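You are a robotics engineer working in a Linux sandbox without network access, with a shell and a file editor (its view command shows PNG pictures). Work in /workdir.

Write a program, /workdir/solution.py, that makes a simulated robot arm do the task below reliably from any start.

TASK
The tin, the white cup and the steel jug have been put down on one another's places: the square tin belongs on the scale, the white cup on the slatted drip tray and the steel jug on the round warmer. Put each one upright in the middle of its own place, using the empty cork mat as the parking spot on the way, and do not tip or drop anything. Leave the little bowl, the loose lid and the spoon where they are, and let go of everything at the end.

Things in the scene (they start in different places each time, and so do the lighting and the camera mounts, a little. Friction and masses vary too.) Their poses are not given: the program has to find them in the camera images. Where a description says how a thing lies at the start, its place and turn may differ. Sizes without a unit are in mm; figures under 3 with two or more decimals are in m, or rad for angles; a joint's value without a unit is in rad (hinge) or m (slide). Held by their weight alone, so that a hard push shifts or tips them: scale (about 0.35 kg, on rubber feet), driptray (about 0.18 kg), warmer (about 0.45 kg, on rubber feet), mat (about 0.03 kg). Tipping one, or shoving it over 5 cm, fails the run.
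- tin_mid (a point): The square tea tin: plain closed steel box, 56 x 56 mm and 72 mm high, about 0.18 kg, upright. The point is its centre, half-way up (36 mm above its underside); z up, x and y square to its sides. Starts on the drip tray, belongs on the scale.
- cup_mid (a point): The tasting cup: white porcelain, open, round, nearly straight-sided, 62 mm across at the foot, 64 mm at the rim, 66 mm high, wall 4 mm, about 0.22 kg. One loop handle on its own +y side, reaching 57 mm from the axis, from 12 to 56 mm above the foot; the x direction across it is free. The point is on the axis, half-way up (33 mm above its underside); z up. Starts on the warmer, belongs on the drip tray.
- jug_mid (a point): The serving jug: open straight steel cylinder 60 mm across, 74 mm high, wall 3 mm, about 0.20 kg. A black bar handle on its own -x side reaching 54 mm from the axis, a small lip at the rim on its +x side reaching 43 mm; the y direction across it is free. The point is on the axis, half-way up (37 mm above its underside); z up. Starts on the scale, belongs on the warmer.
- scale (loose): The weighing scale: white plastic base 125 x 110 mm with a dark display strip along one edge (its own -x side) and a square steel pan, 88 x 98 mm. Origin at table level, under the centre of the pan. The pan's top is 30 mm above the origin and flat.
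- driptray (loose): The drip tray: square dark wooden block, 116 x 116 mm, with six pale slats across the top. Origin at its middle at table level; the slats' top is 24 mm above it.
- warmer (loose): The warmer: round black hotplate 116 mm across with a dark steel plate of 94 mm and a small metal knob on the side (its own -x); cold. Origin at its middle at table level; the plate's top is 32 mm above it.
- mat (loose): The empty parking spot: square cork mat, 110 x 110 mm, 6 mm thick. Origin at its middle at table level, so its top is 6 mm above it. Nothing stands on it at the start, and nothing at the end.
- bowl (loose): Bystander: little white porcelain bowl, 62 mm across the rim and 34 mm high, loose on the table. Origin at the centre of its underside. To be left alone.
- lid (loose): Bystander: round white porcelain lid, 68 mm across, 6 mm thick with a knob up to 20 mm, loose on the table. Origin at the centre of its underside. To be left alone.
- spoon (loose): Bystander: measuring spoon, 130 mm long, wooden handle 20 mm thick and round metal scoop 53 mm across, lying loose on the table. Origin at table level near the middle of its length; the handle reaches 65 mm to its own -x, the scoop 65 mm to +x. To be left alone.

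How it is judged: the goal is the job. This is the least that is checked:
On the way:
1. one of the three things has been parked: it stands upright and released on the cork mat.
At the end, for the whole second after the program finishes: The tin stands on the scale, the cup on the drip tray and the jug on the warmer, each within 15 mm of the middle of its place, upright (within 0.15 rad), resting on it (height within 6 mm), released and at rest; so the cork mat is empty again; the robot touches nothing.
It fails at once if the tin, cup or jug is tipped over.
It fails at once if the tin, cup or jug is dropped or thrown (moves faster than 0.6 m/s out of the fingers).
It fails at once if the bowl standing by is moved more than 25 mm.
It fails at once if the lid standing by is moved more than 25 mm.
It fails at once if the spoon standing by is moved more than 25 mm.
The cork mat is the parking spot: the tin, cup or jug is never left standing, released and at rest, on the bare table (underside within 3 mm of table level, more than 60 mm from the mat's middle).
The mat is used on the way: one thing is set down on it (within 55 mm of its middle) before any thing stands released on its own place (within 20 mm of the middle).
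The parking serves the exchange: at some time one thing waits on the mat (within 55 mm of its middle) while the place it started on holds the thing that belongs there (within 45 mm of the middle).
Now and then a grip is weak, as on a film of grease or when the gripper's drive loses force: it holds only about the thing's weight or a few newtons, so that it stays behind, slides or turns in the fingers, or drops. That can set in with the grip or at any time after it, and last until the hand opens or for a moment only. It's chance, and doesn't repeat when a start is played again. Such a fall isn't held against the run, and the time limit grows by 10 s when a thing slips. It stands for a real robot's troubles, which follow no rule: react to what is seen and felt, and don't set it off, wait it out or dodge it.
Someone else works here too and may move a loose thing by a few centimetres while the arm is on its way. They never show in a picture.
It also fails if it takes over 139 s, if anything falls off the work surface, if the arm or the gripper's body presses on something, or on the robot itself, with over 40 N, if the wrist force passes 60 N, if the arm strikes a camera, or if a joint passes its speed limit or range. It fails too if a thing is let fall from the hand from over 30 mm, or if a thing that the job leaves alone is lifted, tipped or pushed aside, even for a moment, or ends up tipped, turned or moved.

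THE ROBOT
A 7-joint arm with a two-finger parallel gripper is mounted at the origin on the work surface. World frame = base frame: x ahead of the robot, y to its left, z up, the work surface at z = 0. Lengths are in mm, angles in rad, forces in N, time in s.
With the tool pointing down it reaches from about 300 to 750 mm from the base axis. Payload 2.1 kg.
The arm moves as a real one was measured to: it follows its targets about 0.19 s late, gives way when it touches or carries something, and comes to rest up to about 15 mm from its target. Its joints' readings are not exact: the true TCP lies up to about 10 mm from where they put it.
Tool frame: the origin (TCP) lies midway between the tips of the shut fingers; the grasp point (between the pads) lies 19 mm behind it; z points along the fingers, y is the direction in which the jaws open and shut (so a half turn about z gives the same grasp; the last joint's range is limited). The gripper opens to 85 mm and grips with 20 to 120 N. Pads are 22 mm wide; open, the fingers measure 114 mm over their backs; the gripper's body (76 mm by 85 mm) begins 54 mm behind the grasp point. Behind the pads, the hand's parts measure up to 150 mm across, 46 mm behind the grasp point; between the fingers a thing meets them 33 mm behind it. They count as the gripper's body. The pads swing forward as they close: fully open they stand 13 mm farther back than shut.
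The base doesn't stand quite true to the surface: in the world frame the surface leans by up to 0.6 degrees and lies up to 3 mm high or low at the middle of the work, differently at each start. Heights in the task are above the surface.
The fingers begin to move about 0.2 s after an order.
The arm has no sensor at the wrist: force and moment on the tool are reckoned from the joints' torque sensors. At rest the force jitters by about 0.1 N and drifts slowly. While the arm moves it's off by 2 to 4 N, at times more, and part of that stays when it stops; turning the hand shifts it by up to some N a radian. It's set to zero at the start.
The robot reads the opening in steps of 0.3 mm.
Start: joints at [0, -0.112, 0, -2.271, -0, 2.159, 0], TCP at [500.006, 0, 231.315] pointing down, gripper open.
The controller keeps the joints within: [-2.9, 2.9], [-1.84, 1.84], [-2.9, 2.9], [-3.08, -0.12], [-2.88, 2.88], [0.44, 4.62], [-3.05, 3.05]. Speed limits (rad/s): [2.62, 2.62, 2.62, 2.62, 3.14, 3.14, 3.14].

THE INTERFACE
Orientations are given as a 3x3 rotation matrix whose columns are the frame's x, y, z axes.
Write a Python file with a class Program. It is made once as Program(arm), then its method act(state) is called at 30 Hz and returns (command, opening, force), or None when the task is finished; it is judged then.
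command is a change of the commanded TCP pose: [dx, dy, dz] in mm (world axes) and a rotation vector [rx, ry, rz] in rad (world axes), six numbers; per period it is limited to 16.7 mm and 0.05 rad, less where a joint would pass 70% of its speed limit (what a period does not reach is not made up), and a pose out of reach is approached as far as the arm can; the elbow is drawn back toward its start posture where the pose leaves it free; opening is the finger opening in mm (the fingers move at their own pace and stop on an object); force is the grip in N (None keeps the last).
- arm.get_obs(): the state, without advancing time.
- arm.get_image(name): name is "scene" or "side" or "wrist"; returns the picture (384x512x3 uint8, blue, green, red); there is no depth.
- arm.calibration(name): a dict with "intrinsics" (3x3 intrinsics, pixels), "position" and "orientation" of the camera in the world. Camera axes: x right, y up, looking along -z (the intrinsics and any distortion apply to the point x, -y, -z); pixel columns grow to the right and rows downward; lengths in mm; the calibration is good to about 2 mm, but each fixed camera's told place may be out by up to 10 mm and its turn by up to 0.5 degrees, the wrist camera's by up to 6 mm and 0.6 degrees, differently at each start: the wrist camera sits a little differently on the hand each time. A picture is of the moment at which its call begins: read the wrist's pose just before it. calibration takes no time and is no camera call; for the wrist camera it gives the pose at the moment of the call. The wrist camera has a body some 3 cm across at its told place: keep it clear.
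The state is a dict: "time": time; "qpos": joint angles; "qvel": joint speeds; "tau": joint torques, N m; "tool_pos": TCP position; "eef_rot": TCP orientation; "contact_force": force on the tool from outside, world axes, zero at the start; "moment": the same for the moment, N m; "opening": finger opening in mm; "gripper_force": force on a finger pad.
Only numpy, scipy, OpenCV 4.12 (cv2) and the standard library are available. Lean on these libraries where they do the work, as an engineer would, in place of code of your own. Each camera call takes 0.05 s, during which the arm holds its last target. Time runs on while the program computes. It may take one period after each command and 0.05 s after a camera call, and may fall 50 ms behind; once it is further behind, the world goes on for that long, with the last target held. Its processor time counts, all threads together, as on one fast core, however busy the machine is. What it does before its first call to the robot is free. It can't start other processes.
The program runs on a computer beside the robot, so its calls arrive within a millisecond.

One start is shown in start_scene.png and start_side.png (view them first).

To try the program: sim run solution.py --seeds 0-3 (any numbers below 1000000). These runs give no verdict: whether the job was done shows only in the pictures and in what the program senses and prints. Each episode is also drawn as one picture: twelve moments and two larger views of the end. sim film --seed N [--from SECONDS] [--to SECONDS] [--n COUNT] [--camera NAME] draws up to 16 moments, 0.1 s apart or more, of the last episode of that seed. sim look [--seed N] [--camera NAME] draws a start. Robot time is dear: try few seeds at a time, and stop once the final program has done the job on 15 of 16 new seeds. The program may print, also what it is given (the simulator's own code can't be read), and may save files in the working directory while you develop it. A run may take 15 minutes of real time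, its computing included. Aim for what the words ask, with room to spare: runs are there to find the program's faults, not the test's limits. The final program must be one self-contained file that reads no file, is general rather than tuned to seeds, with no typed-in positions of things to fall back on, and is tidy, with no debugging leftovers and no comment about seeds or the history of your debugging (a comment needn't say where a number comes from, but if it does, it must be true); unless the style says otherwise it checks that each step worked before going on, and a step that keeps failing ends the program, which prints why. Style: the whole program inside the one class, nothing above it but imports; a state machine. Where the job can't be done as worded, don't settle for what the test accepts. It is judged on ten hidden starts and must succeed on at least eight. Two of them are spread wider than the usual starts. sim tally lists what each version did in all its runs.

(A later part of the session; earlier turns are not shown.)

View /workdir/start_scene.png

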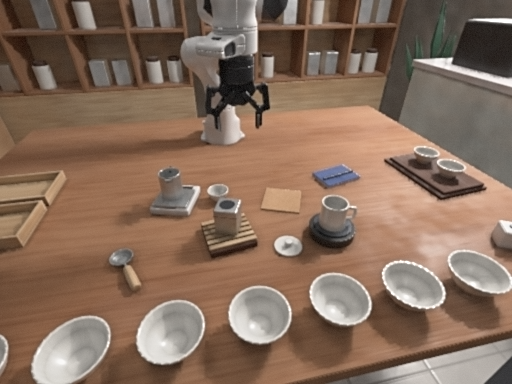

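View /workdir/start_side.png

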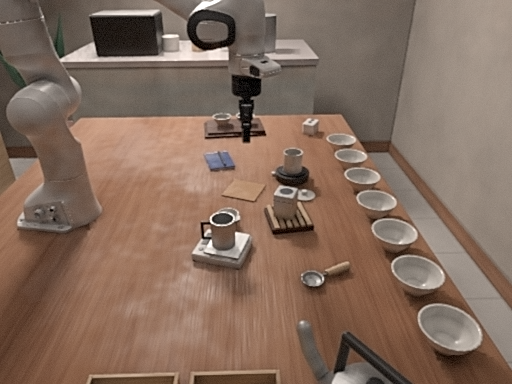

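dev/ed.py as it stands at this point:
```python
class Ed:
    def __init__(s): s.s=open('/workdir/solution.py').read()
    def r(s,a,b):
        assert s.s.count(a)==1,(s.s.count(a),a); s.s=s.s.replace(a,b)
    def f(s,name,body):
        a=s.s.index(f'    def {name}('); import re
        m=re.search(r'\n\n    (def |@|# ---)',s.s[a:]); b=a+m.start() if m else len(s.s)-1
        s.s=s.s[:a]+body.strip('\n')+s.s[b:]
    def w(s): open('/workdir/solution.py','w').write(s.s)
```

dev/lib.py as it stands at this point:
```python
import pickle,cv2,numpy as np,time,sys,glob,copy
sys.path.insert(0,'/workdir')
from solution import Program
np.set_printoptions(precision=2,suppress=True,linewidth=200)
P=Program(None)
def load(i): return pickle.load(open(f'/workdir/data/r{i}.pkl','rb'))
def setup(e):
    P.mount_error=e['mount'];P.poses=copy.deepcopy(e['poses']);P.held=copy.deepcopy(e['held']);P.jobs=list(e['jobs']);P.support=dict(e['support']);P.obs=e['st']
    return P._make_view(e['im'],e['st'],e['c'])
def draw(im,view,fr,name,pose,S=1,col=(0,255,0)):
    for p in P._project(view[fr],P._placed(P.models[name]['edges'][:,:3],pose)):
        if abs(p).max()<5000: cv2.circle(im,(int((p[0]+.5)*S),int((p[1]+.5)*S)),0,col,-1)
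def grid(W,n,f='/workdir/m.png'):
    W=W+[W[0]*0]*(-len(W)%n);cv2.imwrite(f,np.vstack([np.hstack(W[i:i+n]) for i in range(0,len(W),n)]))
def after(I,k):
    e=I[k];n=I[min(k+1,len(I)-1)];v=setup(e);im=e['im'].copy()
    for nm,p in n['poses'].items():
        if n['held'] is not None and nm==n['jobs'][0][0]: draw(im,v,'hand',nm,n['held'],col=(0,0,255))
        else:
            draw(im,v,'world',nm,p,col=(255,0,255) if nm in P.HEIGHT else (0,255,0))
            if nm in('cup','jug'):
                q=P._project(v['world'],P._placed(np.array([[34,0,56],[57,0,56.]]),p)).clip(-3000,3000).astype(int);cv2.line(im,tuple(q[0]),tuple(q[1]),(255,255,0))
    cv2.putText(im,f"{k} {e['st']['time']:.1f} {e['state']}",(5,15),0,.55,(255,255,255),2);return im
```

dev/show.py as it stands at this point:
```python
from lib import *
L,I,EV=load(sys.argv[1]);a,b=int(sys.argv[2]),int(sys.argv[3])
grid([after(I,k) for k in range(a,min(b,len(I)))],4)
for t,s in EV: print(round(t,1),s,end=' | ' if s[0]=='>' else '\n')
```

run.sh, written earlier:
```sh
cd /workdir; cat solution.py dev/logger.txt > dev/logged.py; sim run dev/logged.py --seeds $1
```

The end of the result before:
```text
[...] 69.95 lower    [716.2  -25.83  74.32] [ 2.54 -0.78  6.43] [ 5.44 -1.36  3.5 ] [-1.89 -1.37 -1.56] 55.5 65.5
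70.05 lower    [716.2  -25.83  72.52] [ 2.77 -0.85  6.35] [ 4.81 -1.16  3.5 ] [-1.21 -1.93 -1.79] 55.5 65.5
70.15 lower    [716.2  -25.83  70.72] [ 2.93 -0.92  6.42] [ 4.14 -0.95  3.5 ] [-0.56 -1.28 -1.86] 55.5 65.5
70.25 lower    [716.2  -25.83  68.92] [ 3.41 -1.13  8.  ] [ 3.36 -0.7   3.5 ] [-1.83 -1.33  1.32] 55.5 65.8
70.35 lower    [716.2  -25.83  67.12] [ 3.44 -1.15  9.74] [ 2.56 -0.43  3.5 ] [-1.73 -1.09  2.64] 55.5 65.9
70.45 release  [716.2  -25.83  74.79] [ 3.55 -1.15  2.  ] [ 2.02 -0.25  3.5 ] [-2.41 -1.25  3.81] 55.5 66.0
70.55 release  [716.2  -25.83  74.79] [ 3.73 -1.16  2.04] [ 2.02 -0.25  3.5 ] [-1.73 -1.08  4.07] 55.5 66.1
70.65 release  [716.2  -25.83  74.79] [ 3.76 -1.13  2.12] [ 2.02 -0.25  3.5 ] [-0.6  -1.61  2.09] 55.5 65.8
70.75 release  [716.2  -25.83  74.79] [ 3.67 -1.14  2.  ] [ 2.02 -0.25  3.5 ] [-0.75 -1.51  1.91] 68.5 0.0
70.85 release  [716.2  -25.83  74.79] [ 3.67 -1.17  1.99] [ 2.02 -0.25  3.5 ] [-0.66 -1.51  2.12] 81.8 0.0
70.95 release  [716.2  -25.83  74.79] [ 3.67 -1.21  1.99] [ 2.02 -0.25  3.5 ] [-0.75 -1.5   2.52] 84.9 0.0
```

```bash
cd /workdir; cat > dev/e6.py <<'E'
from ed import Ed
e=Ed()
e.r('''        if recent[2] > 2:
''','''        error[:2] -= 0.6 * (drift - self.reference[:3] + self.history[0][1][:3])[:2]
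        if recent[2] > 2:
''')
e.w()
E
python3 dev/e6.py; sh dev/run.sh 7-14 | grep -v "stands on\|drawn"
```

```text
seed 7: ran (85.83 s, 5.15 s of it while the program computed)
  peaks (forces smoothed over 0.04 s; joint_speed as a share of its limit): {'wrist_N': 9.84, 'joint_speed': 0.4}
  printed:
    log 4094528524857
     84.5 s: done
seed 8: ran (91.55 s, 5.2 s of it while the program computed)
  peaks (forces smoothed over 0.04 s; joint_speed as a share of its limit): {'wrist_N': 9.97, 'joint_speed': 0.58}; upsets: ['mat was moved 16 mm at 24.7 s']
  printed:
    log 9573911424861
     25.8 s: the mat has been moved
     90.1 s: done
seed 9: ran (87.51 s, 5.08 s of it while the program computed)
  peaks (forces smoothed over 0.04 s; joint_speed as a share of its limit): {'wrist_N': 12.58, 'joint_speed': 0.54}; upsets: ['mat was moved 22 mm at 15.0 s']
  printed:
    log 9545211224860
     16.1 s: the mat has been moved
     86.2 s: done
seed 10: ran (86.88 s, 5.43 s of it while the program computed)
  peaks (forces smoothed over 0.04 s; joint_speed as a share of its limit): {'wrist_N': 9.26, 'joint_speed': 0.42}
  printed:
    log 2165103324862
     85.5 s: done
seed 11: ran (80.56 s, 5.24 s of it while the program computed)
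  peaks (forces smoothed over 0.04 s; joint_speed as a share of its limit): {'wrist_N': 9.65, 'joint_speed': 0.43}
  printed:
    log 93775111633
     79.2 s: done
seed 12: ran (80.95 s, 5.8 s of it while the program computed)
  peaks (forces smoothed over 0.04 s; joint_speed as a share of its limit): {'wrist_N': 9.83, 'joint_speed': 0.41}
  printed:
    log 40661327714
     79.7 s: done
seed 13: ran (89.16 s, 7.46 s of it while the program computed)
  peaks (forces smoothed over 0.04 s; joint_speed as a share of its limit): {'wrist_N': 10.31, 'joint_speed': 0.58}; upsets: ['mat was moved 32 mm at 14.0 s']
  printed:
    log 107880081645
     21.6 s: the mat has been moved
     87.8 s: done
seed 14: ran (104.05 s, 5.92 s of it while the program computed)
  peaks (forces smoothed over 0.04 s; joint_speed as a share of its limit): {'wrist_N': 8.52, 'joint_speed': 0.36}
  printed:
    log 618746351834
    102.7 s: done
8 run
```

```bash
cd /workdir; cat > dev/sum.py <<'E'
from lib import *
for i in sys.argv[1:]:
    L,I,EV=load(i);f=I[-1]['poses']
    print(i,' '.join(f"{t:.0f}{s[2:4]}" for t,s in EV if s[0]=='>'))
    print('   err',[round(float(np.linalg.norm(f[a][:2]-f[b][:2])),1) for a,b in(('tin','scale'),('cup','driptray'),('jug','warmer'))],'held',' '.join('%s'%(s.split('->')[1].strip(' []').split()[2:5:2] or 'None') for t,s in EV if s[0]=='h').replace("'",'').replace(', 0.]',']').replace('[','').replace(']',''))
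E
python3 dev/sum.py 4094528524857 9573911424861 9545211224860 2165103324862 93775111633 40661327714 107880081645 618746351834; python3 dev/show.py 9573911424861 2 14 >/dev/null; cp m.png m2.png; python3 dev/show.py 107880081645 2 14 >/dev/null; sim tally
```

View /workdir/m2.png

View /workdir/m.png

```text
4094528524857 5in 7al 9gr 12li 13ca 17lo 20re 22in 23in 27al 30gr 32li 33ca 36lo 39re 41in 42in 43al 46gr 49li 50ca 54lo 57re 59in 59in 63al 65gr 68li 69ca 71lo 74re 76in 77in 80in 82in 84fi 85do
   err [2.6, 2.3, 2.9] held -37.55 -3.855e+01, 0.000e+00 -40.64 -40.54 -31.96 -31.95 -32.07 -32.12 -39.01 -37.84 -39.18 -37.46 -35.57 -33.48 -33.41 -33.62
9573911424861 16in 18al 20gr 22li 23ca 26lo 29re 31in 32in 35al 39gr 41li 42ca 44lo 48re 50in 51in 53al 55gr 57li 58ca 61lo 63re 65in 66in 69al 72gr 74li 75ca 78lo 81re 83in 84in 86in 88in 89fi 90do
   err [3.2, 0.7, 2.4] held -38.77 -39.83 -39.61 -39.75 -30.86 -29.82 -30.16 -30.14 -38.84 -39.22 -39.11 -38.98 -36.25 -36.78 -37.06 -37.25
9545211224860 6in 8al 10gr 13li 14ca 16lo 19re 22in 22in 24al 27gr 29li 30ca 33lo 36re 38in 39in 41al 43gr 46li 47ca 52lo 56re 58in 59in 61al 63gr 65li 66ca 71lo 75re 77in 78in 82in 84in 86fi 86do
   err [1.3, 0.4, 1.3] held -3.887e+01, 0.000e+00 -38.49 -38.19 -38.31 -32.59 -32.76 -32.59 -32.59 -40.29 -39.34 -39.11 -39.38 -3.853e+01, 0.000e+00 -3.794e+01, 0.000e+00 -38.25 -3.842e+01, 0.000e+00
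2165103324862 5in 7al 9gr 12li 13ca 14lo 17re 19in 20in 23al 25gr 27li 28ca 32lo 37re 39in 40in 42al 45gr 47li 48ca 50lo 53re 55in 56in 59al 62gr 64li 65ca 70lo 75re 77in 78in 80in 82in 85fi 86do
   err [0.8, 1.9, 0.9] held -3.801e+01, 0.000e+00 -3.856e+01, 0.000e+00 -38.44 -38.62 -31.78 -32.12 -32.26 -32.31 -4.007e+01, 0.000e+00 -39.23 -41.44 -41.29 -3.827e+01, 0.000e+00 -35.96 -3.586e+01, 0.000e+00 -3.61e+01, 0.00e+00
93775111633 5in 8al 10gr 13li 13ca 18lo 21re 23in 24in 26al 29gr 32li 33ca 34lo 38re 40in 41in 43al 45gr 48li 49ca 51lo 54re 56in 57in 59al 61gr 63li 64ca 66lo 70re 72in 73in 75in 76in 78fi 79do
   err [2.7, 1.2, 3.6] held -38.77 -39.23 -39.42 -39.39 -33.14 -32.54 -3.318e+01, 0.000e+00 -33.17 -38.8 -39.5 -39.24 -39.27 -38.4 -35.39 -35.26 -35.42
40661327714 5in 8al 9gr 12li 13ca 15lo 17re 19in 20in 22al 25gr 28li 29ca 33lo 37re 39in 40in 43al 45gr 48li 49ca 51lo 54re 56in 56in 59al 61gr 63li 64ca 66lo 69re 71in 72in 74in 77in 79fi 80do
   err [4.3, 1.8, 4.2] held -3.977e+01, 0.000e+00 -40.76 -40.69 -40.71 -32.45 -32.11 -31.99 -31.89 -41.26 -39.31 -38.15 -38.12 -33.41 -34.28 -34.45 -34.34
107880081645 12in 15al 16gr 19li 20ca 22lo 25re 27in 28in 30al 32gr 34li 35ca 38lo 42re 44in 45in 47al 49gr 52li 53ca 56lo 59re 61in 62in 63al 65gr 68li 69ca 74lo 78re 80in 81in 83in 85in 87fi 88do
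   err [4.4, 2.5, 3.5] held -3.87e+01, 0.00e+00 -39.24 -38.4 -38.96 -32.2 -32.54 -32.55 -32.64 -38.46 -39.12 -39.56 -39.48 -3.855e+01, 0.000e+00 -37.03 -37.05 -37.21
618746351834 17in 18al 21gr 23li 24ca 26lo 28re 30in 31in 35al 38gr 40li 41ca 46lo 51re 53in 54in 57al 59gr 62li 63ca 66lo 69re 71in 72in 76al 79gr 82li 83ca 87lo 91re 93in 94in 97in 100in 102fi 103do
   err [2.0, 1.1, 2.2] held -36.99 -37.26 -3.727e+01, 0.000e+00 -3.711e+01, 0.000e+00 -33.05 -31.46 -30.9 -30.92 -38.38 -38.34 -38.49 -38.55 -38.4 -3.654e+01, 0.000e+00 -36.6 -3.678e+01, 0.000e+00
version 1, dev/probe.py: 1 runs, on seeds 0; peak wrist force 0 N, highest fall 0 mm, largest shift of a thing to be left alone 0 mm
version 2, dev/collect.py: 4 runs, on seeds 0-3; peak wrist force 2 N, highest fall 0 mm, largest shift of a thing to be left alone 0 mm
version 3, dev/logged.py: 2 runs, on seeds 0-1; peak wrist force 10 N, highest fall 0 mm, largest shift of a thing to be left alone 0 mm
version 4, dev/logged.py: 6 runs, on seeds 1-6; peak wrist force 10 N, highest fall 0 mm, largest shift of a thing to be left alone 0 mm
version 5, dev/logged.py: 8 runs, on seeds 7-14; peak wrist force 13 N, highest fall 0 mm, largest shift of a thing to be left alone 0 mm
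The program as it stands hasn't run.
```

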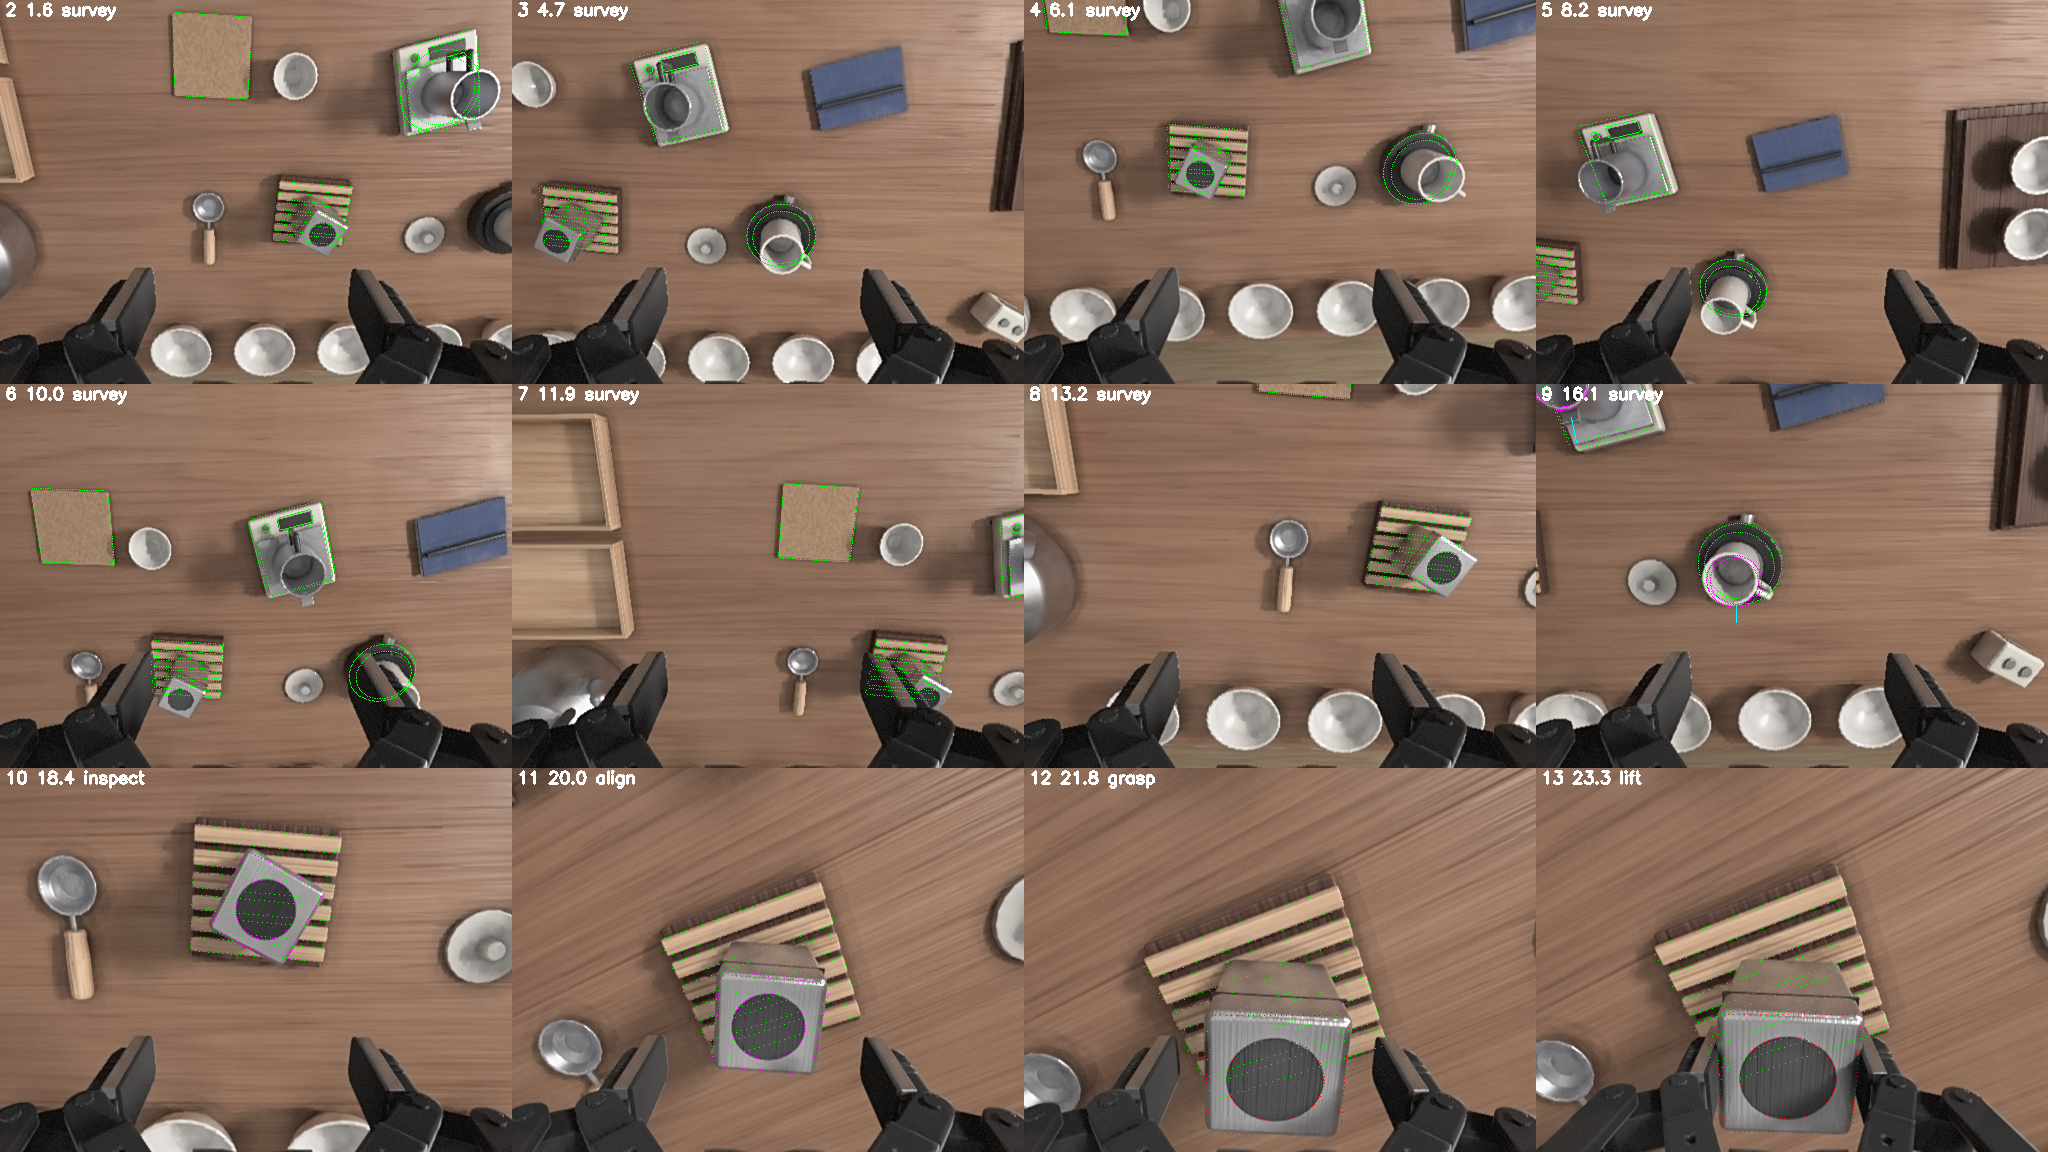

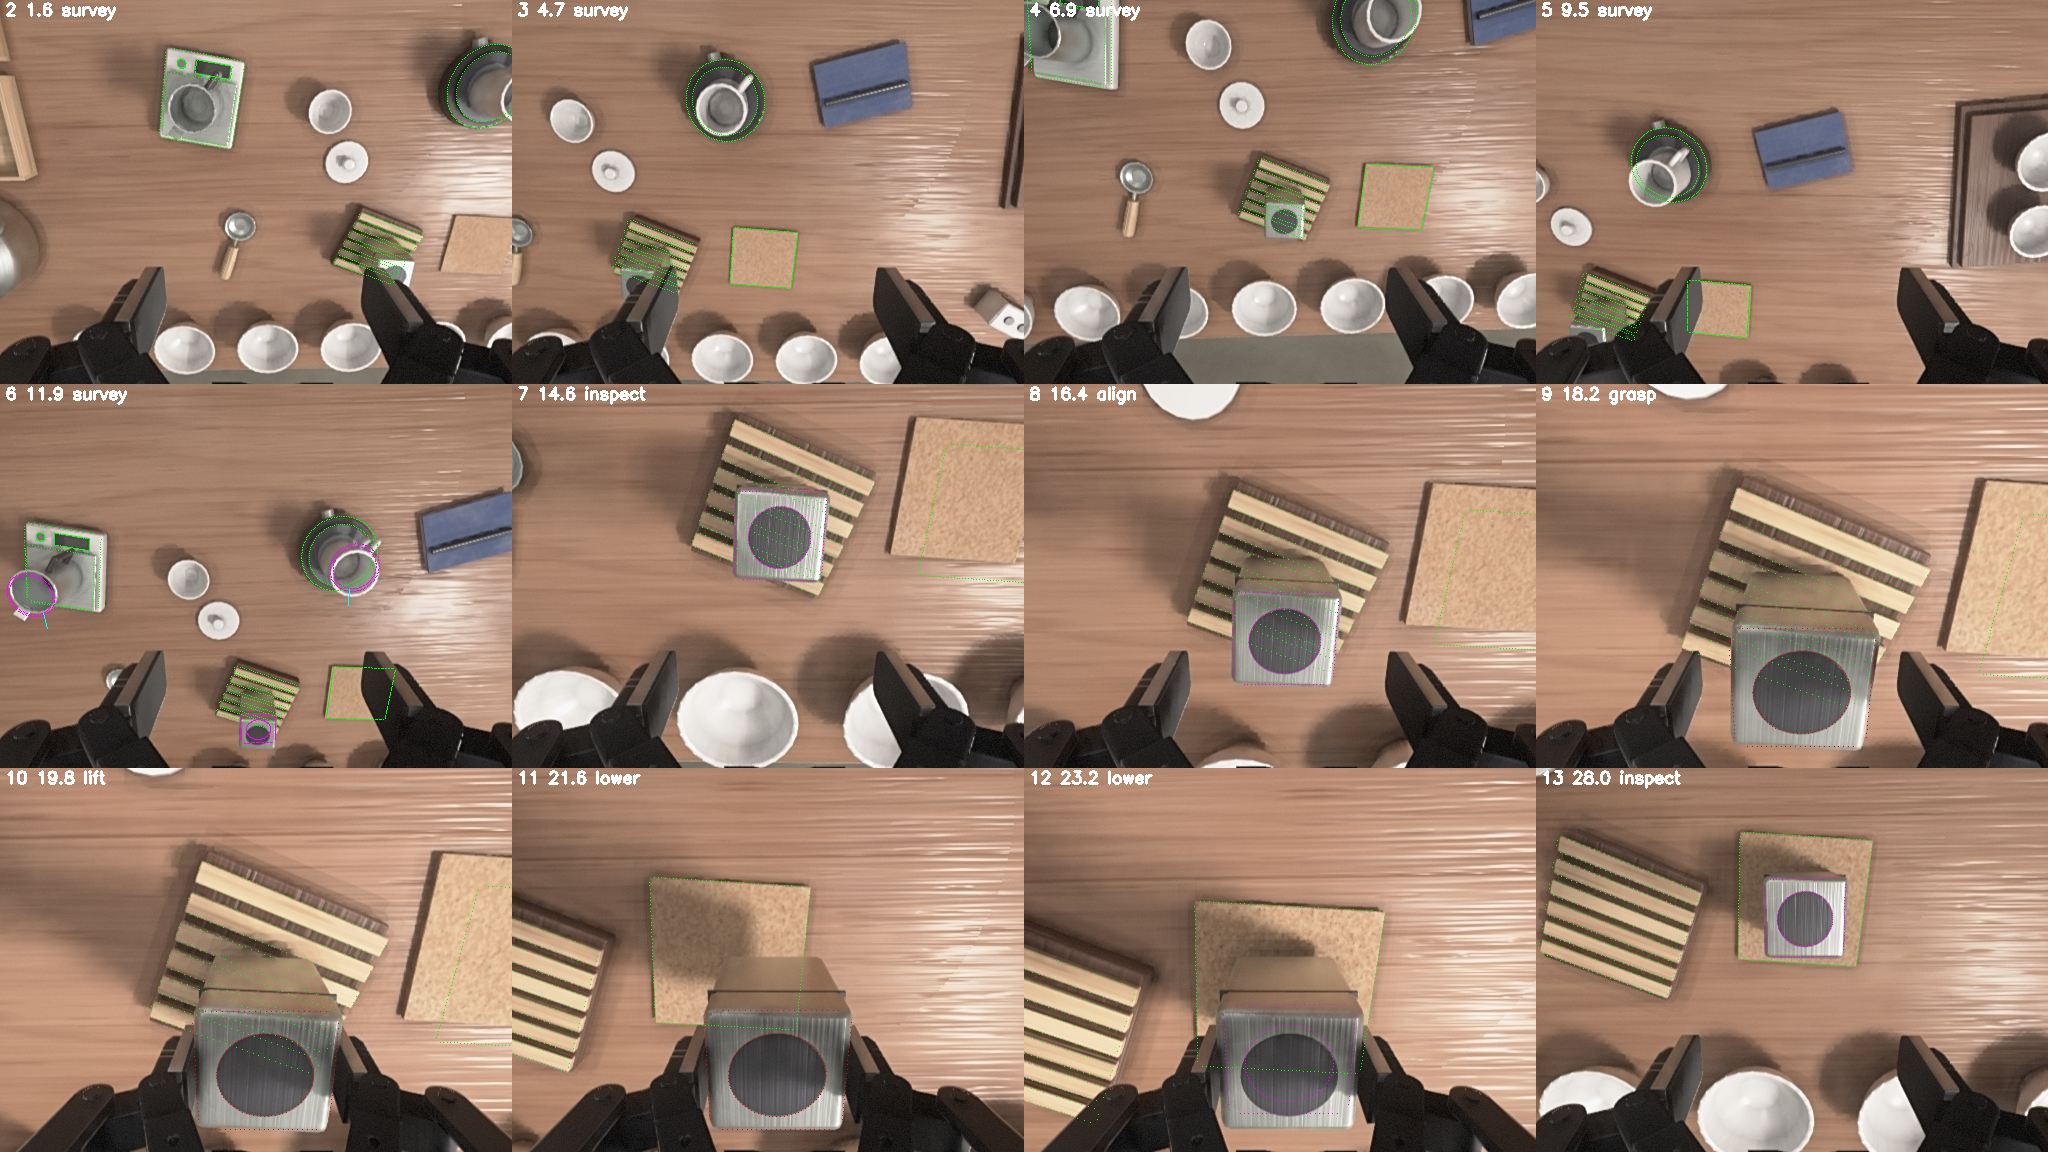

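```bash
cd /workdir; cat > dev/t7.py <<'E'
from lib import *
from multiprocessing import Pool
def f(fn):
    L,I,EV=pickle.load(open(fn,'rb'));out=[]
    truth=[e for e in I if e['state']=='inspect'][0]['poses']
    for k,e in enumerate(I[:-1]):
        v=setup(e)
        if e['state']=='survey':
            if k<2 or k>5:continue
            for n in P.TOP:
                P.poses={m:truth[m] for m in list(P.TOP)[:list(P.TOP).index(n)]}
                p,s=P._scan_for_place(v,n)
                if p is not None: out.append(('survey',n,bool(np.linalg.norm(p[:2]-truth[n][:2])<40),s,fn[-12:-4],k))
        else:
            n=P.thing;nx=I[k+1]
            if e['state'] in('inspect','align'):
                if P._locate_thing(v,n):
                    out.append(('thing',n,True,P._refine(v,'world',n,v['clear'],P.poses[n],(0,)*5,())[1],fn[-12:-4],k))
                    pl=P.support[n]
                    out.append(('under',pl,True,P._refine(v,'world',pl,P._unobstructed(v),P.poses[pl],(0,)*5,())[1],fn[-12:-4],k))
                    if n!='tin' and e['state']=='inspect': out.append(('handle',n,True,float(P._locate_handle(v,n)),fn[-12:-4],k))
                else: out.append(('thing',n,True,0,fn[-12:-4],k))
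            elif e['state'] in('lower','lift','grasp'):
                ex=P.held if P.held is not None else P._in_hand(P.poses[n])
                if P.held is not None and n=='tin':ex[3]=0
                r=P._locate_held(v,ex);out.append(('held',n,True,0 if r is None else P._refine(v,'hand',n,v['clear'],r,(0,)*5,())[1],fn[-12:-4],k))
                if e['state']=='lower':
                    pl=P.goal;ok=P._locate_place(v,pl);out.append(('goal',pl,True,ok*P._refine(v,'world',pl,P._unobstructed(v),P.poses[pl],(0,)*5,())[1],fn[-12:-4],k))
    return out
if __name__=='__main__':
    P._report=lambda t:None
    R=sum(Pool(4).map(f,sorted(glob.glob('/workdir/data/r*.pkl'))),[])
    for key in sorted({r[:3] for r in R}):
        x=sorted([r[3:] for r in R if r[:3]==key],reverse=not key[2])
        print(key,len(x),'med %.2f'%x[len(x)//2][0],[(round(float(a),2),b,c) for a,b,c in x[:4]], np.array([a[0] for a in x]) if key[0]=='survey' and key[2] else '')
E
OMP_NUM_THREADS=1 OPENBLAS_NUM_THREADS=1 python3 dev/t7.py
```

```text
('goal', 'driptray', True) 36 med 0.88 [(0.67, '88517741', 15), (0.71, '88517741', 16), (0.71, '88517741', 21), (0.71, '88517741', 27)] 
('goal', 'mat', True) 32 med 0.90 [(0.8, '02310988', 9), (0.84, '02310988', 8), (0.84, '17466705', 9), (0.85, '88517741', 9)] 
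('goal', 'scale', True) 30 med 0.83 [(0.7, '11424861', 36), (0.71, '46351834', 37), (0.72, '61327714', 30), (0.73, '11424861', 35)] 
('goal', 'warmer', True) 32 med 0.80 [(0.72, '46351834', 29), (0.73, '46351834', 30), (0.75, '11224860', 24), (0.77, '88517741', 34)] 
('handle', 'cup', True) 50 med 1.00 [(1.0, '00010990', 12), (1.0, '00010990', 18), (1.0, '00010990', 34), (1.0, '02310988', 11)] 
('handle', 'jug', True) 55 med 1.00 [(0.0, '27417696', 18), (0.0, '46351834', 24), (1.0, '00010990', 19), (1.0, '00010990', 25)] 
('held', 'cup', True) 72 med 0.81 [(0.69, '75111633', 15), (0.7, '27417696', 15), (0.7, '27417696', 16), (0.73, '75111633', 16)] 
('held', 'jug', True) 64 med 0.73 [(0.6, '61327714', 21), (0.63, '61327714', 20), (0.64, '27417696', 22), (0.66, '92510986', 23)] 
('held', 'tin', True) 124 med 0.85 [(0.77, '46351834', 34), (0.78, '66410985', 27), (0.8, '66410985', 9), (0.8, '75111633', 8)] 
('survey', 'driptray', False) 9 med 0.27 [(0.37, '27417696', 3), (0.35, '46351834', 2), (0.32, '17786704', 3), (0.31, '75111633', 3)] 
('survey', 'driptray', True) 31 med 0.87 [(0.59, '02310988', 2), (0.62, '80081645', 3), (0.66, '11224860', 3), (0.71, '46351834', 5)] [0.59 0.62 0.66 0.71 0.76 0.84 0.84 0.85 0.86 0.87 0.87 0.87 0.87 0.87 0.87 0.87 0.88 0.88 0.88 0.88 0.88 0.89 0.89 0.89 0.9  0.9  0.9  0.9  0.92 0.92 0.92]
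('survey', 'mat', False) 2 med 0.52 [(0.58, '80081645', 5), (0.52, '11424861', 5)] 
('survey', 'mat', True) 24 med 0.89 [(0.75, '02310988', 2), (0.77, '00010990', 2), (0.79, '02310988', 3), (0.84, '46351834', 3)] [0.75 0.77 0.79 0.84 0.85 0.87 0.87 0.87 0.87 0.87 0.88 0.88 0.89 0.89 0.89 0.91 0.91 0.91 0.91 0.92 0.93 0.93 0.93 0.93]
('survey', 'scale', False) 14 med 0.46 [(0.54, '11224860', 3), (0.48, '11224860', 4), (0.48, '11424861', 4), (0.48, '66410985', 3)] 
('survey', 'scale', True) 26 med 0.78 [(0.69, '92510986', 3), (0.71, '80081645', 2), (0.72, '11424861', 5), (0.73, '17786704', 3)] [0.69 0.71 0.72 0.73 0.73 0.74 0.75 0.76 0.76 0.76 0.77 0.78 0.78 0.78 0.79 0.79 0.79 0.79 0.8  0.8  0.81 0.82 0.84 0.85 0.86 0.88]
('survey', 'warmer', False) 16 med 0.34 [(0.48, '88517741', 2), (0.45, '11224860', 2), (0.43, '11424861', 2), (0.42, '00010990', 2)] 
('survey', 'warmer', True) 24 med 0.75 [(0.54, '80081645', 4), (0.65, '80081645', 2), (0.67, '11424861', 3), (0.67, '11224860', 3)] [0.54 0.65 0.67 0.67 0.67 0.71 0.71 0.71 0.74 0.74 0.74 0.74 0.75 0.77 0.77 0.77 0.78 0.78 0.78 0.78 0.79 0.81 0.83 0.83]
('thing', 'cup', True) 68 med 0.89 [(0.8, '88517741', 24), (0.8, '88517741', 29), (0.8, '88517741', 18), (0.8, '88517741', 45)] 
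('thing', 'jug', True) 71 med 0.84 [(0.69, '66410985', 18), (0.69, '88517741', 30), (0.72, '80081645', 21), (0.72, '88517741', 31)] 
('thing', 'tin', True) 93 med 0.78 [(0.63, '00010990', 27), (0.69, '28524857', 26), (0.73, '27417696', 32), (0.73, '17786704', 31)] 
('under', 'driptray', True) 68 med 0.90 [(0.67, '88517741', 24), (0.68, '88517741', 18), (0.74, '88517741', 5), (0.78, '88517741', 23)] 
('under', 'mat', True) 46 med 0.88 [(0.71, '02310988', 25), (0.75, '02310988', 10), (0.78, '02310988', 26), (0.83, '66410985', 10)] 
('under', 'scale', True) 49 med 0.75 [(0.67, '80081645', 21), (0.69, '46351834', 24), (0.69, '66410985', 18), (0.7, '11224860', 19)] 
('under', 'warmer', True) 69 med 0.77 [(0.68, '46351834', 39), (0.71, '11224860', 33), (0.72, '46351834', 17), (0.72, '27417696', 33)]
```

```bash
cd /workdir; cat > dev/t8.py <<'E'
from lib import *
W=[]
cv=np.convolve
def spy(a,b,m):
    r=cv(a,b,m); spy.r=r; return r
np.convolve=spy
for i,k in(('27417696',18),('46351834',24),('00010990',27),('28524857',26),('61327714',21),('66410985',18)):
    L,I,EV=pickle.load(open(glob.glob(f'/workdir/data/r*{i}.pkl')[0],'rb'))
    im=after(I,k);W.append(cv2.resize(im[20:384,100:420],None,fx=2,fy=2))
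    v=setup(I[k])
    if P.thing=='jug' and P.held is None:
        P._locate_thing(v,'jug');P._locate_handle(v,'jug');print(spy.r[::4],I[k+3]['poses']['jug'][3]/(np.pi/20))
grid(W,3)
E
python3 dev/t8.py
```

View /workdir/m.png

```text
[0.14 0.13 0.15 0.07 0.04 0.07 0.05 0.06 0.11 0.06 0.06 0.05 0.06 0.07 0.05 0.22 0.17 0.16 0.22 0.16 0.21 0.15 0.12 0.33 0.27 0.12 0.14 0.15 0.13 0.08 0.14 0.12 0.08 0.25 0.37 0.15 0.25 0.29 0.15
 0.08] 15.250000000000002
[0.12 0.2  0.1  0.12 0.12 0.08 0.04 0.06 0.06 0.06 0.05 0.06 0.04 0.05 0.06 0.07 0.09 0.09 0.41 0.38 0.11 0.14 0.1  0.13 0.14 0.25 0.3  0.1  0.02 0.02 0.04 0.06 0.06 0.03 0.01 0.01 0.02 0.14 0.2
 0.25] 18.75
[0.15 0.11 0.1  0.16 0.17 0.18 0.26 0.14 0.24 0.03 0.   0.01 0.01 0.01 0.01 0.01 0.06 0.26 0.26 0.14 0.06 0.05 0.04 0.06 0.08 0.19 0.73 0.13 0.09 0.08 0.05 0.05 0.04 0.05 0.05 0.05 0.06 0.09 0.06
 0.15] 26.0
```

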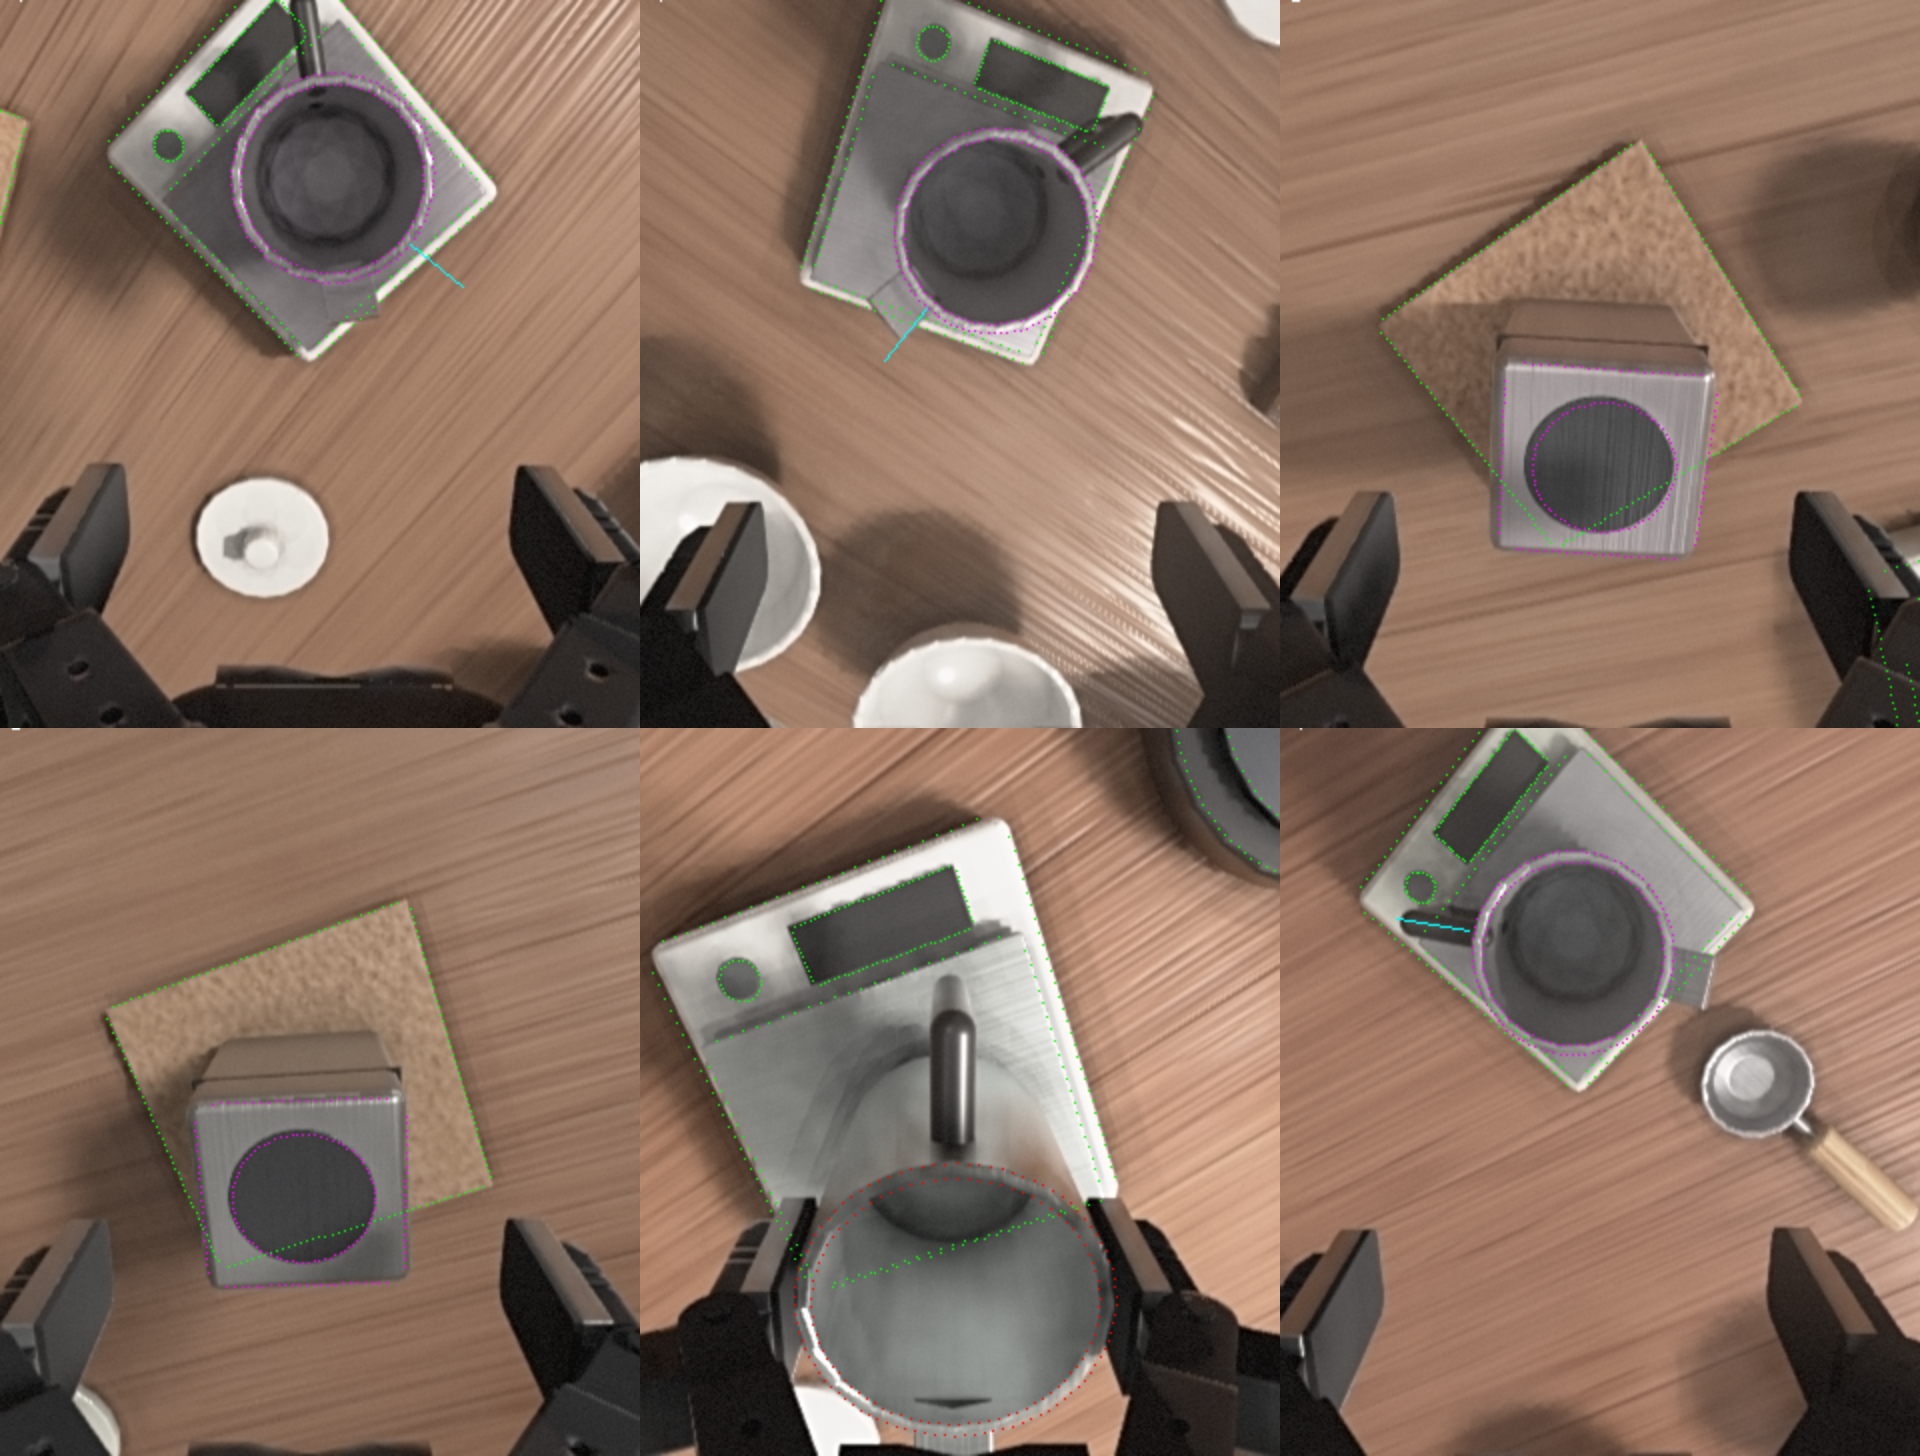

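```bash
cd /workdir; cat > dev/e7.py <<'E'
from ed import Ed
e=Ed()
e.f("_locate_handle",'''
    def _handle_scores(self, view, name):
        """For each of YAWS, how well the picture shows the cup's or jug's handle there."""
        pose = self.poses[name]
        rim = self._circle(self.RADIUS[name] - 1.7, self.HEIGHT[name])[:, :3] + pose[:3]
        rim_light, rim_warmth, _ = np.median(self._sample(view, rim), axis=0)

        def bar(radii, z, half):
            """Samples along a radial bar: across its width, and beside each of its sides."""
            across = (half - 1.5, 1.5 - half, 0, half + 2.5, -2.5 - half)
            own = np.array([(r, y, z) for y in across for r in radii])
            points = np.vstack([own @ self._spin(yaw).T for yaw in self.YAWS]) + pose[:3]
            shade = self._sample(view, points).reshape(len(self.YAWS), 5, len(radii), 3)
            return shade[:, :3], shade[:, 3:]

        def pale_bar(radii, z, half):
            """The bar has the rim's colour, and an edge along both sides."""
            inside, beside = bar(radii, z, half)
            edges = np.linalg.norm((inside[:, :2] - beside) * [1, 2, 0], axis=3).min(1)
            light, warmth, _ = np.moveaxis(np.median(inside, axis=1), 2, 0)
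            return ((0.2 + 0.8 * np.tanh(edges / 0.2))
                    * np.clip(2 - (warmth - rim_warmth) / 0.1, 0, 1)
                    * np.clip((light - rim_light + 1.05) / 0.4, 0, 1)).mean(1)

        if name == "cup":
            scores = pale_bar(np.arange(36, 53), 54, 3.8)
        else:
            inside, beside = bar(np.arange(34, 52), 64, 3.8)
            darker = beside[..., 0].min(1) - inside[..., 0].min(1)
            handle = np.clip(darker / 0.4, 0, 1).mean(1)
            scores = 0.65 * handle + 0.35 * pale_bar(-np.arange(33, 42), 74, 8.0)
        return np.convolve(np.r_[scores[-1], scores, scores[0]], np.ones(3) / 3, "valid")

    def _handle_yaw(self, scores):
        """The handle's direction, or None while another direction is nearly as likely."""
        yaw = self.YAWS[scores.argmax()]
        rival = scores[np.abs(self._wrap(self.YAWS - yaw, np.pi)) > 0.5].max()
        return yaw if scores.max() > rival + 0.25 else None
''')
e.r('''        thing, goal = self.jobs[0]
        for extra''','''        thing, goal = self.jobs[0]
        evidence = np.zeros(len(self.YAWS))
        for extra''')
e.r('''            if thing == "tin" or self._locate_handle(view, thing):
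                self.tries += 1
                if self.tries > self.MAX_TRIES:
                    return self._give_up(f"the {thing} is not on the {goal} after "
                                         f"{self.MAX_TRIES} tries")
                return "align"
''','''            if thing != "tin":
                evidence += self._handle_scores(view, thing)
                handle = self._handle_yaw(evidence)
                if handle is None:
                    continue
                self.poses[thing][3] = handle
            self.tries += 1
            if self.tries > self.MAX_TRIES:
                return self._give_up(f"the {thing} is not on the {goal} after "
                                     f"{self.MAX_TRIES} tries")
            return "align"
''')
e.r('''        self.poses[name] = self._refine(view, "world", name, clear, np.r_[pose[:2], z, pose[3:]],
                                        (5, 5, 1, turn, 0), (5, 3, 2))[0]
''','''        fits = [self._refine(view, "world", name, clear, np.r_[pose[:2], level, pose[3:]],
                             (5, 5, 1, turn, 0), (5, 3, 2)) for level in (z, pose[2])]
        self.poses[name] = fits[int(fits[1][1] > fits[0][1] + 0.03)][0]
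''')
e.r('''    DOWN = np''','''    SURE_MATCH = {"scale": 0.66, "driptray": 0.6, "warmer": 0.62, "mat": 0.72}   # in the survey
    DOWN = np''')
e.r("if quality.get(name, 0) < 0.72:","if quality[name] < self.SURE_MATCH[name]:")
e.r("score > quality.get(name, 0)","score > quality[name]")
e.r("quality.get(name, 0) >= 0.72","quality[name] >= self.SURE_MATCH[name]")
e.r("quality.get(name, 0) < 0.55]","quality[name] < self.SURE_MATCH[name] - 0.1]")
e.r("views, quality = [self._look()], {}","views, quality = [self._look()], dict.fromkeys(self.TOP, 0.0)")
e.w()
E
python3 dev/e7.py; cat > dev/t9.py <<'E'
from lib import *
from multiprocessing import Pool
def f(fn):
    L,I,EV=pickle.load(open(fn,'rb'));G={}
    for k,e in enumerate(I[:-1]):
        n=e['jobs'][0][0]
        if e['state'] in('inspect','align') and n!='tin':
            v=setup(e)
            if P._locate_thing(v,n): G.setdefault((n,P.support[n]),[]).append((k,e['state'],P._handle_scores(v,n)))
    out=[]
    for key,x in G.items():
        y=P.YAWS[sum(a[2] for a in x).argmax()];d=abs(P._wrap(P.YAWS-y));d2=abs(P._wrap(P.YAWS-y,np.pi))
        out+=[(key+(s,),round(sc[d<.25].max()-sc[d2>.5].max(),2),fn[-12:-4],k) for k,s,sc in x]
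    return out
if __name__=='__main__':
    P._report=lambda t:None
    R=sum(Pool(4).map(f,sorted(glob.glob('/workdir/data/r*.pkl'))),[])
    for key in sorted({r[0] for r in R}): print(key,np.array(sorted(r[1] for r in R if r[0]==key)))
E
OMP_NUM_THREADS=1 OPENBLAS_NUM_THREADS=1 python3 dev/t9.py
```

```text
('cup', 'driptray', 'align') [0.72 0.73]
('cup', 'driptray', 'inspect') [0.69 0.73 0.77 0.78 0.82 0.83 0.83 0.84 0.85 0.85 0.85 0.86 0.86 0.87 0.87 0.87 0.88 0.89 0.89 0.89 0.9  0.9  0.9  0.91 0.91 0.91 0.91 0.91 0.91 0.92 0.92 0.93 0.93 0.95]
('cup', 'warmer', 'align') [0.12 0.2  0.2  0.24 0.3  0.36 0.37 0.41 0.42 0.44 0.46 0.47 0.51 0.51 0.55 0.65]
('cup', 'warmer', 'inspect') [0.42 0.49 0.5  0.55 0.58 0.58 0.63 0.68 0.69 0.7  0.74 0.75 0.76 0.81 0.88 0.89]
('jug', 'scale', 'align') [0.01 0.05 0.55 0.61 0.65 0.66 0.7  0.7  0.71 0.75 0.76 0.77 0.79 0.8  0.82 0.84]
('jug', 'scale', 'inspect') [0.25 0.29 0.3  0.3  0.34 0.36 0.36 0.36 0.37 0.39 0.4  0.4  0.41 0.43 0.5  0.58 0.59 0.61]
('jug', 'warmer', 'inspect') [0.13 0.14 0.15 0.15 0.15 0.16 0.16 0.17 0.17 0.2  0.21 0.24 0.28 0.29 0.3  0.31 0.32 0.35 0.36 0.37 0.4  0.4  0.42 0.43 0.44 0.47 0.47 0.5  0.51 0.55 0.55 0.56 0.58 0.59 0.63 0.64 0.69]
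```

```bash
cd /workdir; cat > dev/e8.py <<'E'
from ed import Ed
e=Ed()
e.r("return pose if match > 0.5 else None","return pose if match > 0.44 else None")
e.r('''and fit[2] > 0.6
''','''and fit[2] > 0.6
                    and abs(fit[0][2] - z) < 15
''')
e.r('''        target = np.r_[pose[:2], pose[2] + self.HEIGHT[thing] - self.GRASP_DEPTH,
                       self.reference[3], 0]
''','''        z = max(pose[2] + self.HEIGHT[thing] - self.GRASP_DEPTH, self._table_z(pose) + 38)
        target = np.r_[pose[:2], z, self.reference[3], 0]
''')
e.w()
E
python3 dev/e8.py; cat > dev/inject.txt <<'E'

_B2 = Program
class Program(_B2):
    done=set(); t0=None; until=-1
    def _enter(s,st):
        s.t0=s.obs['time']; super()._enter(st)
    def act(s,st):
        r=super().act(st)
        if r is None: return r
        for key in FAULTS:
            th,state,dt,dur,extra=key
            if key not in s.done and s.jobs and s.thing==th and s.state==state and st['time']-s.t0>=dt:
                s.done=s.done|{key}; s.until=st['time']+dur; s.op=st['opening']+extra; print('INJECT',key,round(st['time'],1),st['tool_pos'].round())
        return (r[0],s.op,r[2]) if st['time']<s.until and s.opening==0 else r
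E
mk(){ (cat solution.py dev/logger.txt dev/inject.txt; echo "FAULTS=$2") > dev/inj$1.py; }
mk a "[('tin','lift',0,1.5,3),('cup','carry',2.0,0.4,6)]"; mk b "[('tin','carry',1.0,0.06,3),('jug','carry',1.8,0.4,6)]"
sim run dev/inja.py --seeds 11; sim run dev/injb.py --seeds 12
```

```text
seed 11: ran (89.03 s, 5.81 s of it while the program computed)
  peaks (forces smoothed over 0.04 s; joint_speed as a share of its limit): {'wrist_N': 9.46, 'joint_speed': 0.43}
  printed:
    log 5694121014187
    INJECT ('tin', 'lift', 0, 1.5, 3) 12.8 [ 586. -306.   73.]
     13.7 s: the tin slides in the fingers; setting it down to grip again
     33.5 s: the tin stands on the mat, 1.9 mm from the middle
     49.4 s: the cup stands on the driptray, 2.0 mm from the middle
     65.5 s: the jug stands on the warmer, 3.4 mm from the middle
     81.4 s: the tin stands on the scale, 1.1 mm from the middle
     83.4 s: the jug stands on the warmer, 3.5 mm from the middle
     84.7 s: the cup stands on the driptray, 1.7 mm from the middle
     86.9 s: the tin stands on the scale, 1.9 mm from the middle
     87.6 s: done
seed 11 drawn, picture: /workdir/pics/film_22_11.png
1 run
seed 12: ran (81.14 s, 6.09 s of it while the program computed)
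  peaks (forces smoothed over 0.04 s; joint_speed as a share of its limit): {'wrist_N': 10.72, 'joint_speed': 0.41}
  printed:
    log 5897124418035
    INJECT ('tin', 'carry', 1.0, 0.06, 3) 13.8 [ 493. -138.  110.]
     20.8 s: the tin stands on the mat, 3.2 mm from the middle
     40.7 s: the cup stands on the driptray, 2.3 mm from the middle
     56.8 s: the jug stands on the warmer, 4.0 mm from the middle
     72.1 s: the tin stands on the scale, 4.8 mm from the middle
     73.9 s: the jug stands on the warmer, 4.1 mm from the middle
     76.7 s: the cup stands on the driptray, 2.3 mm from the middle
     79.1 s: the tin stands on the scale, 4.8 mm from the middle
     79.8 s: done
seed 12 drawn, picture: /workdir/pics/film_23_12.png
1 run
```

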